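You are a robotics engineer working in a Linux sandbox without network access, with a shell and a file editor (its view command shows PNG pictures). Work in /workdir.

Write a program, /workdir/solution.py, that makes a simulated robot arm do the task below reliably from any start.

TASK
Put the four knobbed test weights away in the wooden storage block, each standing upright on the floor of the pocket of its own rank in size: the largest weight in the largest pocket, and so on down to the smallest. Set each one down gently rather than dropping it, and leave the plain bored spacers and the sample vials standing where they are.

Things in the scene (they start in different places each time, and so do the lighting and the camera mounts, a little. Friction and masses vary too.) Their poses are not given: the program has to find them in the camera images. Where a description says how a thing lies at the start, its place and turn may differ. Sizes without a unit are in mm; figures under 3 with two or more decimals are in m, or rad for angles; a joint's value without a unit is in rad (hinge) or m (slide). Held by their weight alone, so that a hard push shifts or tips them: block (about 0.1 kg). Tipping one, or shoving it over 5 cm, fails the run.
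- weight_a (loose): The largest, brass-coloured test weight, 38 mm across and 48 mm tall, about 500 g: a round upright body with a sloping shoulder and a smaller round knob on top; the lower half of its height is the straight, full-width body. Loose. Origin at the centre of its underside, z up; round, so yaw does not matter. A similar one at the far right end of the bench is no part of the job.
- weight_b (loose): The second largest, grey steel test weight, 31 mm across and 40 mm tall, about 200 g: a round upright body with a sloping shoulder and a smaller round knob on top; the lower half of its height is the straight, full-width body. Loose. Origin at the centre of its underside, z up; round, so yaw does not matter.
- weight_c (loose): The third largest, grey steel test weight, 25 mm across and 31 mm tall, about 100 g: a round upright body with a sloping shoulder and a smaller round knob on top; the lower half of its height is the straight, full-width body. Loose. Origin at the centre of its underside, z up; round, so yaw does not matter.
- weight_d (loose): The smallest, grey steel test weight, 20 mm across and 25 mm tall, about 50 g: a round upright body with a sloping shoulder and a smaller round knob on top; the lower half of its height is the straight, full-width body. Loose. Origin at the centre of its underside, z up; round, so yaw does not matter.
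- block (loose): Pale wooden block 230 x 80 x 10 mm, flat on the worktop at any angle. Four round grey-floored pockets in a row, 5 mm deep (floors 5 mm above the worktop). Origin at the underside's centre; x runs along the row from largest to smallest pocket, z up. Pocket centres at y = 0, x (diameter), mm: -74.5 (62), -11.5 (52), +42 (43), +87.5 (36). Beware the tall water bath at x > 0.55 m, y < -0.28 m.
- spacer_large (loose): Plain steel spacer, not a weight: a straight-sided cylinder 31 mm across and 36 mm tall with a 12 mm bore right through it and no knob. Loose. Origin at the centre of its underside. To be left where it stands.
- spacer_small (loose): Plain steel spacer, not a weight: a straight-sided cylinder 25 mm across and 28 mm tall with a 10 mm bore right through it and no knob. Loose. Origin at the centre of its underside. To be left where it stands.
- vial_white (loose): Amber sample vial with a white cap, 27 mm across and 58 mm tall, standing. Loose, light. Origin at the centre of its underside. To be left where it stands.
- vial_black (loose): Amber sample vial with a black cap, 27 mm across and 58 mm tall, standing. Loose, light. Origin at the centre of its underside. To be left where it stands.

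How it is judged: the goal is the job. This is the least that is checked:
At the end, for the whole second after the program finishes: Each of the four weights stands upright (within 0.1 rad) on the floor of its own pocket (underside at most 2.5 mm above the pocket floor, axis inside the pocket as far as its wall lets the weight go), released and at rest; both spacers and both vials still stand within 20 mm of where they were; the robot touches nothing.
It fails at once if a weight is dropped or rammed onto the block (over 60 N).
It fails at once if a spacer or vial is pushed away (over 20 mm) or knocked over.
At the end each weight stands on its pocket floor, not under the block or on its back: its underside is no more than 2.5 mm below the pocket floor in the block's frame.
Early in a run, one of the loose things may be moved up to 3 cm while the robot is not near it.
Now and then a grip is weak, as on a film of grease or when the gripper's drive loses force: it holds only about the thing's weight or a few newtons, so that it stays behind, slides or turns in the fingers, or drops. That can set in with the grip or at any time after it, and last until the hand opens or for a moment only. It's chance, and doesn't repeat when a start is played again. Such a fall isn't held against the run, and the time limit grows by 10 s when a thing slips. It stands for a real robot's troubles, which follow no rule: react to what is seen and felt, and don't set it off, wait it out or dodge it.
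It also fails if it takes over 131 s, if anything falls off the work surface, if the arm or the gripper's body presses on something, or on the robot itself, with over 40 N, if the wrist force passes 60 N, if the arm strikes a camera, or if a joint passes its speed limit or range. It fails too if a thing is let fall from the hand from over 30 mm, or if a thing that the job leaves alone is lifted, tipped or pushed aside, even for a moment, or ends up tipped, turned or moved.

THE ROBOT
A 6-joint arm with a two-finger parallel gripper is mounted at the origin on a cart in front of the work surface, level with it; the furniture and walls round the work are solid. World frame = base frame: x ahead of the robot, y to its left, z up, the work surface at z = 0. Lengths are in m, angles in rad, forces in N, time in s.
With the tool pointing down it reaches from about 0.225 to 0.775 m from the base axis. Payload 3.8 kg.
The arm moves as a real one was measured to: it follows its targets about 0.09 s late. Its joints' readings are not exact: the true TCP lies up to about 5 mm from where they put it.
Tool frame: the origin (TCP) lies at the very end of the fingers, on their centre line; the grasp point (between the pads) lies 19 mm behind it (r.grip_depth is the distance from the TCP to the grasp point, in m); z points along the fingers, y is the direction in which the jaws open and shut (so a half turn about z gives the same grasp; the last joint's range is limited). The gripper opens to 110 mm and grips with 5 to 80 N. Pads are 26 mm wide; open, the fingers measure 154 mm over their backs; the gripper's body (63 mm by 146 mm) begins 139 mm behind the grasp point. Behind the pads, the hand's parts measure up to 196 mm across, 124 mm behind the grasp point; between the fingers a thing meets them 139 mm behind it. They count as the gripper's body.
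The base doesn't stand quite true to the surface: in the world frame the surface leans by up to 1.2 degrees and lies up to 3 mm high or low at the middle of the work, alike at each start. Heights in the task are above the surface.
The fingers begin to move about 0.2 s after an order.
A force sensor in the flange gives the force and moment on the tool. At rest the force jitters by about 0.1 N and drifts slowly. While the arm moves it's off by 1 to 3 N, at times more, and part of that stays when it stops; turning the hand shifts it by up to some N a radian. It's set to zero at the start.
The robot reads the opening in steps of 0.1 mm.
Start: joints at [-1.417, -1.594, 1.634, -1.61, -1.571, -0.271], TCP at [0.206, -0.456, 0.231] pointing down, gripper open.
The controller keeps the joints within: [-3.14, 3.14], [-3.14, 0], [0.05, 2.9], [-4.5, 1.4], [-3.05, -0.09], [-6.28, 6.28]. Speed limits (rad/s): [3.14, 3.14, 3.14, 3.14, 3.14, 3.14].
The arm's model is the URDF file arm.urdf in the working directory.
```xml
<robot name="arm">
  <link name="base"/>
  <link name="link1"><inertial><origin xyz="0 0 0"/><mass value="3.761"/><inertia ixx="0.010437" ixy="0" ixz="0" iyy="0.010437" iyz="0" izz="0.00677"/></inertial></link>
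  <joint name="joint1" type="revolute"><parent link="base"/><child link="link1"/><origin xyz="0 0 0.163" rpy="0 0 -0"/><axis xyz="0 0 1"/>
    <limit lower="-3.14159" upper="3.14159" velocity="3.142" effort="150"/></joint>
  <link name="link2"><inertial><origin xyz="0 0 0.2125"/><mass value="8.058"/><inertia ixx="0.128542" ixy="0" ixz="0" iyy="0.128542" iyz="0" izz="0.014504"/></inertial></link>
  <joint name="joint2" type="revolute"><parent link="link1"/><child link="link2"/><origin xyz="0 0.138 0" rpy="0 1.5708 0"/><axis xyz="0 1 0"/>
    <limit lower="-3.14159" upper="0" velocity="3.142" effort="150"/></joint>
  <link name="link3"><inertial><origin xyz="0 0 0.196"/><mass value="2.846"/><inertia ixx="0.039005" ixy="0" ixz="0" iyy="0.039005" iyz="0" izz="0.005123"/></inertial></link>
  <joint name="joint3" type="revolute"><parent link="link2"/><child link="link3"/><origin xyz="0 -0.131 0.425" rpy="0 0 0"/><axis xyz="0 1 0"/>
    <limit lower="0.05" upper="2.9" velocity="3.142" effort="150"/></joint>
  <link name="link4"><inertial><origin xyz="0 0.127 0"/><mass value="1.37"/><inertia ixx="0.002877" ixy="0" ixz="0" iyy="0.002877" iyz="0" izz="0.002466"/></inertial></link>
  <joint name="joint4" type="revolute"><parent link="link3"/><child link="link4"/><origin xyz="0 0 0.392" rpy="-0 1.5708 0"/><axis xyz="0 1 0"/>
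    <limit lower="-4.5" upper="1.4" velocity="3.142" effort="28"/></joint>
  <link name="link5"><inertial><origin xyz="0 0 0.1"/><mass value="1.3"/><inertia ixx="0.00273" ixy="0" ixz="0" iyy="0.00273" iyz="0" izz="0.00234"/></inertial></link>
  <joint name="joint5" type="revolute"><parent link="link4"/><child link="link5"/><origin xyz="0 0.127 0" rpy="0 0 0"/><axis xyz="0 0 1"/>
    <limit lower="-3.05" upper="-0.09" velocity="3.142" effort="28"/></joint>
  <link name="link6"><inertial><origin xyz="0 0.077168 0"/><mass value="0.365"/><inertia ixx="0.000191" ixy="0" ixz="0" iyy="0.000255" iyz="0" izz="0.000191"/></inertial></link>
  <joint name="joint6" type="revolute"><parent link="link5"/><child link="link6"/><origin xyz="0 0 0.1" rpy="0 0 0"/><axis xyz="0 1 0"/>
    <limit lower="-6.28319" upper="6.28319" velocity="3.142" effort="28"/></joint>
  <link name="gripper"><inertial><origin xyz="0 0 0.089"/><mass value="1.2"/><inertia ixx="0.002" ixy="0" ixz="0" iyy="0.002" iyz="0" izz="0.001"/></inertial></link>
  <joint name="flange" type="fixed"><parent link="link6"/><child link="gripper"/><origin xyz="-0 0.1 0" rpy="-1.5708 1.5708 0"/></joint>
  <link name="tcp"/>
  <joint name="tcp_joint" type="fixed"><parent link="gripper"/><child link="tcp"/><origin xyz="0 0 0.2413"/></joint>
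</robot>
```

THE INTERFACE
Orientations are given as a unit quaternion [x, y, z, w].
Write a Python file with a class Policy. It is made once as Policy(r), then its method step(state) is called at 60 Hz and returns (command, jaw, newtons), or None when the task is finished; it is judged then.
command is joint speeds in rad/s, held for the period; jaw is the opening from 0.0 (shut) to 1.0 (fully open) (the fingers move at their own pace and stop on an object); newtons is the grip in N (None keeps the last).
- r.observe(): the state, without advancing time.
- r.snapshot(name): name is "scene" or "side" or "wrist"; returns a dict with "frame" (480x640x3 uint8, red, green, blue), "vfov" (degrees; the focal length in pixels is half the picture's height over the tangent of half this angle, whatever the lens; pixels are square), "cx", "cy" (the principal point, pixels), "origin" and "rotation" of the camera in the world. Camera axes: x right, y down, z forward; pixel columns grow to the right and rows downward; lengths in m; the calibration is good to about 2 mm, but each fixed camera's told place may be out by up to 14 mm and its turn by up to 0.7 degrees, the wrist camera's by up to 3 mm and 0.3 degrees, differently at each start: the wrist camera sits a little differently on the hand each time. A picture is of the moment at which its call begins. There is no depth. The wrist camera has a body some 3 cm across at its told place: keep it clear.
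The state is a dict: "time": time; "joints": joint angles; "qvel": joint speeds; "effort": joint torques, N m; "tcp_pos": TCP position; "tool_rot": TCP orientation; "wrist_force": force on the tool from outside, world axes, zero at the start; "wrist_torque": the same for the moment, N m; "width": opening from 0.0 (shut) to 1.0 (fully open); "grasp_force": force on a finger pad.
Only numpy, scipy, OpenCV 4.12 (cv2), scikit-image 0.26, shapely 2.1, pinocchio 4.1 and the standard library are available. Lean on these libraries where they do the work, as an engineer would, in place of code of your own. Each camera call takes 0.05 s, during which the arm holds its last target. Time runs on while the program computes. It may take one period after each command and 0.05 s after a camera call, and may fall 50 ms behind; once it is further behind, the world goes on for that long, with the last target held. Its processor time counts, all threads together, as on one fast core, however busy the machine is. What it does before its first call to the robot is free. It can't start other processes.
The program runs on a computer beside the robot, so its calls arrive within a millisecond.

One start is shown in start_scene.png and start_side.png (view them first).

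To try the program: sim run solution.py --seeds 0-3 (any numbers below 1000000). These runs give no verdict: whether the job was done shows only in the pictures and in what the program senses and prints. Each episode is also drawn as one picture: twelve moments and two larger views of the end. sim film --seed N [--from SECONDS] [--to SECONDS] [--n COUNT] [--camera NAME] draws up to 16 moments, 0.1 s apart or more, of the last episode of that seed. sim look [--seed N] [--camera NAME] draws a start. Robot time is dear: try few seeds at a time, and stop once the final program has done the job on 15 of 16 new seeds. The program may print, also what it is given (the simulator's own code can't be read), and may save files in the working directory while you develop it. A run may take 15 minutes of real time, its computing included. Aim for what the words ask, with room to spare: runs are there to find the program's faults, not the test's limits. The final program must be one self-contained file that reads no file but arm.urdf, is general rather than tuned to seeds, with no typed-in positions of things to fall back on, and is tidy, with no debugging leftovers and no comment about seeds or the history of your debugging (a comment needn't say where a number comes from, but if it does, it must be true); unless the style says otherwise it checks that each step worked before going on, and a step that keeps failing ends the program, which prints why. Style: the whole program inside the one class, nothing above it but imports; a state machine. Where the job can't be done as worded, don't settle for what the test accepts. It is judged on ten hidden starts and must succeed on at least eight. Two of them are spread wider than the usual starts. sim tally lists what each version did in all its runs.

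View /workdir/start_scene.png

View /workdir/start_side.png

```bash
cd /workdir; ls -la; sim --help; sim run --help; sim look --help; sim film --help; nproc; python3 -V
```

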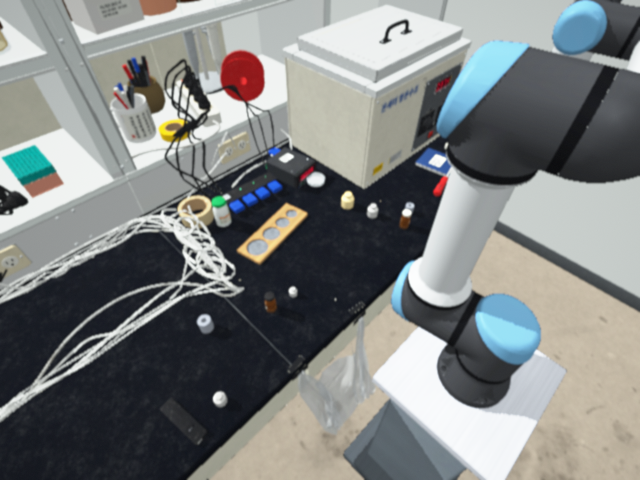

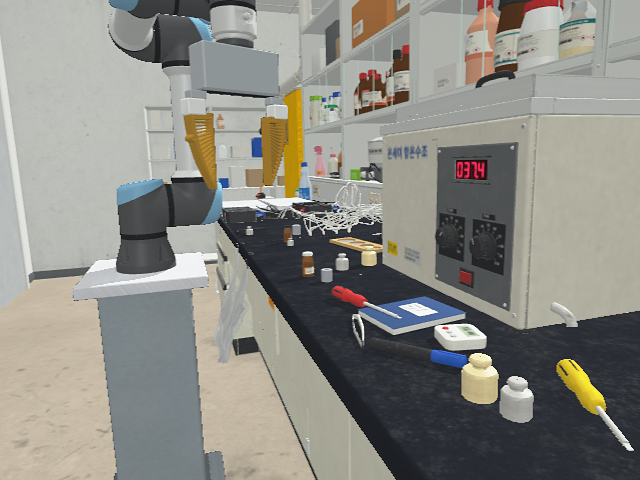

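```text
total 800
drwxr-xr-x  3 agent agent   4096 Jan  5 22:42 .
drwxr-xr-x 23 root  root    4096 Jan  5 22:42 ..
-rw-r--r--  1 agent agent   2853 Jan  1  1970 arm.urdf
drwxr-xr-x  2 agent agent   4096 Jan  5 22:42 pics
-rw-r--r--  1 agent agent 403482 Jan  1  1970 start_scene.png
-rw-r--r--  1 agent agent 395793 Jan  1  1970 start_side.png
usage: sim [-h] {run,look,film,tally} ...

positional arguments:
  {run,look,film,tally}

options:
  -h, --help            show this help message and exit
usage: sim run [-h] [--seeds SEEDS] [--film] program

positional arguments:
  program

options:
  -h, --help     show this help message and exit
  --seeds SEEDS
  --film
usage: sim look [-h] [--seed SEED] [--camera CAMERA]

options:
  -h, --help       show this help message and exit
  --seed SEED
  --camera CAMERA
usage: sim film [-h] [--seed SEED] [--from START] [--to STOP] [--n N]
                [--camera CAMERA]

options:
  -h, --help       show this help message and exit
  --seed SEED
  --from START
  --to STOP
  --n N
  --camera CAMERA
4
Python 3.13.15
```

```bash
cd /workdir; sim tally; for s in 0 1 2 3 4 5; do sim look --seed $s --camera scene; done; sim look --seed 0 --camera wrist; sim look --seed 0; ls pics
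```

```text
no runs yet
picture: /workdir/pics/look_1.png
picture: /workdir/pics/look_2.png
picture: /workdir/pics/look_3.png
picture: /workdir/pics/look_4.png
picture: /workdir/pics/look_5.png
picture: /workdir/pics/look_6.png
picture: /workdir/pics/look_7.png
picture: /workdir/pics/look_8.png
look_1.png
look_2.png
look_3.png
look_4.png
look_5.png
look_6.png
look_7.png
look_8.png
```

```bash
cd /workdir; python3 -c "
import cv2,numpy as np
I=[cv2.imread(f'pics/look_{i}.png') for i in range(1,9)]
print([i.shape for i in I])
cv2.imwrite('m.png',np.vstack([np.hstack(I[0:3]),np.hstack(I[3:6])]))"
```

View /workdir/m.png

View /workdir/pics/look_7.png

```text
[(480, 640, 3), (480, 640, 3), (480, 640, 3), (480, 640, 3), (480, 640, 3), (480, 640, 3), (480, 640, 3), (480, 640, 3)]
```

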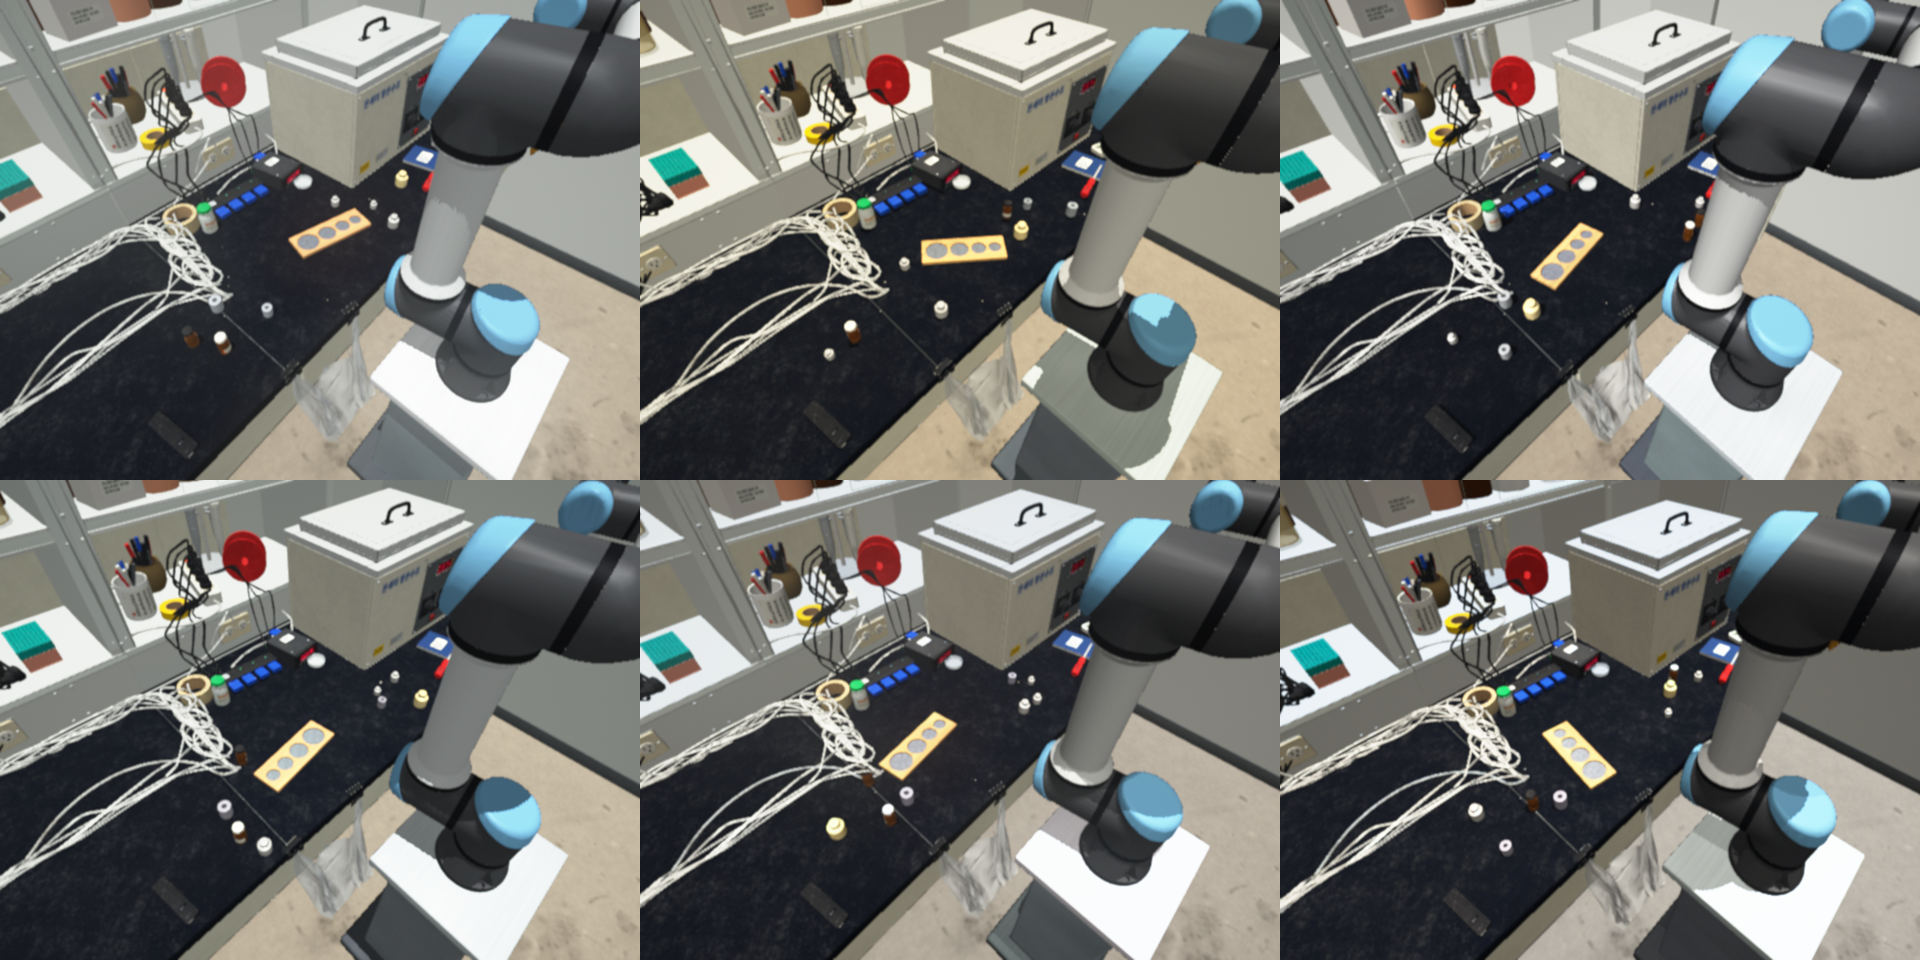

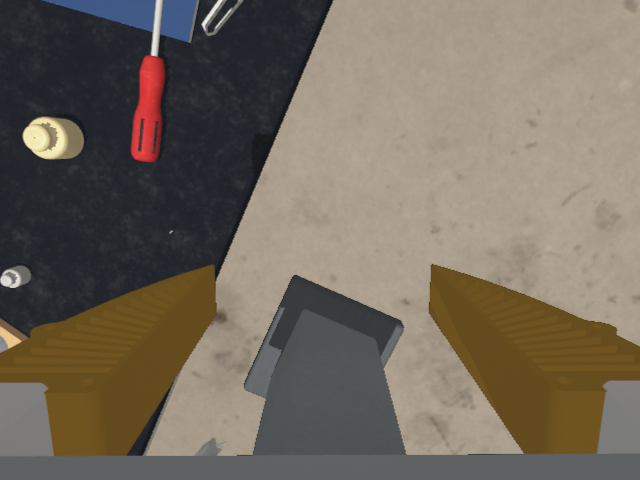

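```bash
cd /workdir; mkdir -p d; cat > p0.py <<'E'
import numpy as np, pickle
from scipy.spatial.transform import Rotation as Ro
class Policy:
    def __init__(s,r):
        s.r=r
    def step(s,st):
        np.set_printoptions(precision=4,suppress=True)
        print(st, s.r.grip_depth, [a for a in dir(s.r) if not a.startswith('_')])
        R=Ro.from_quat(st['tool_rot']).as_matrix();print(R)
        o={}
        for n in ('scene','side','wrist'):
            c=s.r.snapshot(n);o[n]=c
            print(n,{k:v for k,v in c.items() if k!='frame'})
        Rc=np.array(c['rotation']); Rc=Ro.from_quat(Rc).as_matrix() if Rc.size==4 else Rc
        print(R.T@(np.array(c['origin'])-st['tcp_pos']));print(R.T@Rc)
        pickle.dump(o,open('d/p0.pkl','wb'))
        return None
E
sim run p0.py --seeds 0
```

```text
seed 0: ran (1.45 s)
  peaks (forces smoothed over 0.04 s; joint_speed as a share of its limit): {'wrist_N': 0.03, 'joint_speed': 0.0}
  printed:
    {'time': 0.0, 'joints': array([-1.4173, -1.5943,  1.6338, -1.6103, -1.5708, -0.2713]), 'qvel': array([ 0.0001, -0.0003, -0.0006, -0.0003, -0.0005, -0.0001]), 'effort': array([  0.4118, -23.6607, -24.5385,  -2.843 ,   0.0172,   0.0181]), 'tcp_pos': array([ 0.2061, -0.4556,  0.2311]), 'tool_rot': array([ 0.5422,  0.8403, -0.    , -0.    ]), 'wrist_force': array([0., 0., 0.]), 'wrist_torque': array([-0.0001, -0.0007,  0.0004]), 'grasp_force': 0.0, 'width': 1.0} 0.0189 ['PlanningError', 'grip_depth', 'observe', 'snapshot']
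    [[-0.4121  0.9111 -0.    ]
     [ 0.9111  0.4121 -0.    ]
     [-0.     -0.     -1.    ]]
    scene {'vfov': 65.57901092096148, 'cx': 321.457499578806, 'cy': 245.07465295377037, 'origin': array([-0.0006,  0.4615,  0.7754]), 'rotation': array([-0.3303,  0.8731, -0.3343,  0.1299])}
    side {'vfov': 56.53377315420961, 'cx': 320.1449623744858, 'cy': 237.50118508081198, 'origin': array([ 0.1076, -1.2654,  0.2807]), 'rotation': array([ 0.76  , -0.1224,  0.0777, -0.6335])}
    wrist {'vfov': 56.54271173062926, 'cx': 321.2305632466824, 'cy': 244.32008831022335, 'origin': array([ 0.2342, -0.5173,  0.4523]), 'rotation': array([-0.2103,  0.9722,  0.1009, -0.021 ])}
    [-0.0678  0.0002 -0.2212]
    [[-0.001   0.9787  0.2051]
     [-1.     -0.0013  0.0014]
     [ 0.0016 -0.2051  0.9787]]
1 run
```

```bash
cd /workdir; cat > o.py <<'E'
import pickle,cv2,numpy as np
from scipy.spatial.transform import Rotation as Ro
o=pickle.load(open('d/p0.pkl','rb'))
c=o['scene'];R=Ro.from_quat(c['rotation']).as_matrix();f=240/np.tan(np.radians(c['vfov'])/2)
X,Y=np.meshgrid(np.arange(1.0,0.1,-.001),np.arange(.7,-.7,-.001),indexing='ij')
P=(np.stack([X,Y,0*X],-1)-c['origin'])@R
im=cv2.remap(c['frame'][...,::-1].copy(),(P[...,0]/P[...,2]*f+c['cx']).astype('f4'),(P[...,1]/P[...,2]*f+c['cy']).astype('f4'),1)
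for i in range(0,900,100): cv2.line(im,(0,i),(1400,i),(0,120,0));cv2.putText(im,f'{1-i/1000:.1f}',(0,i),0,.5,(0,255,255))
for i in range(0,1400,100): cv2.line(im,(i,0),(i,900),(0,120,0));cv2.putText(im,f'{.7-i/1000:.1f}',(i,15),0,.5,(0,255,255))
cv2.imwrite('m.png',im)
def ray(n,u,v):
    c=o[n];R=Ro.from_quat(c['rotation']).as_matrix();f=240/np.tan(np.radians(c['vfov'])/2)
    return c['origin'],R@[(u-c['cx'])/f,(v-c['cy'])/f,1]
a,d=ray('scene',354,186);p=a-d*a[2]/d[2];print(p)
a,d=ray('scene',356,80);print(a+d*(p[0]-a[0])/d[0])
E
python3 o.py
```

View /workdir/m.png

```text
[ 0.559368   -0.32292614  0.        ]
[ 0.559368   -0.2973672   0.35541635]
```

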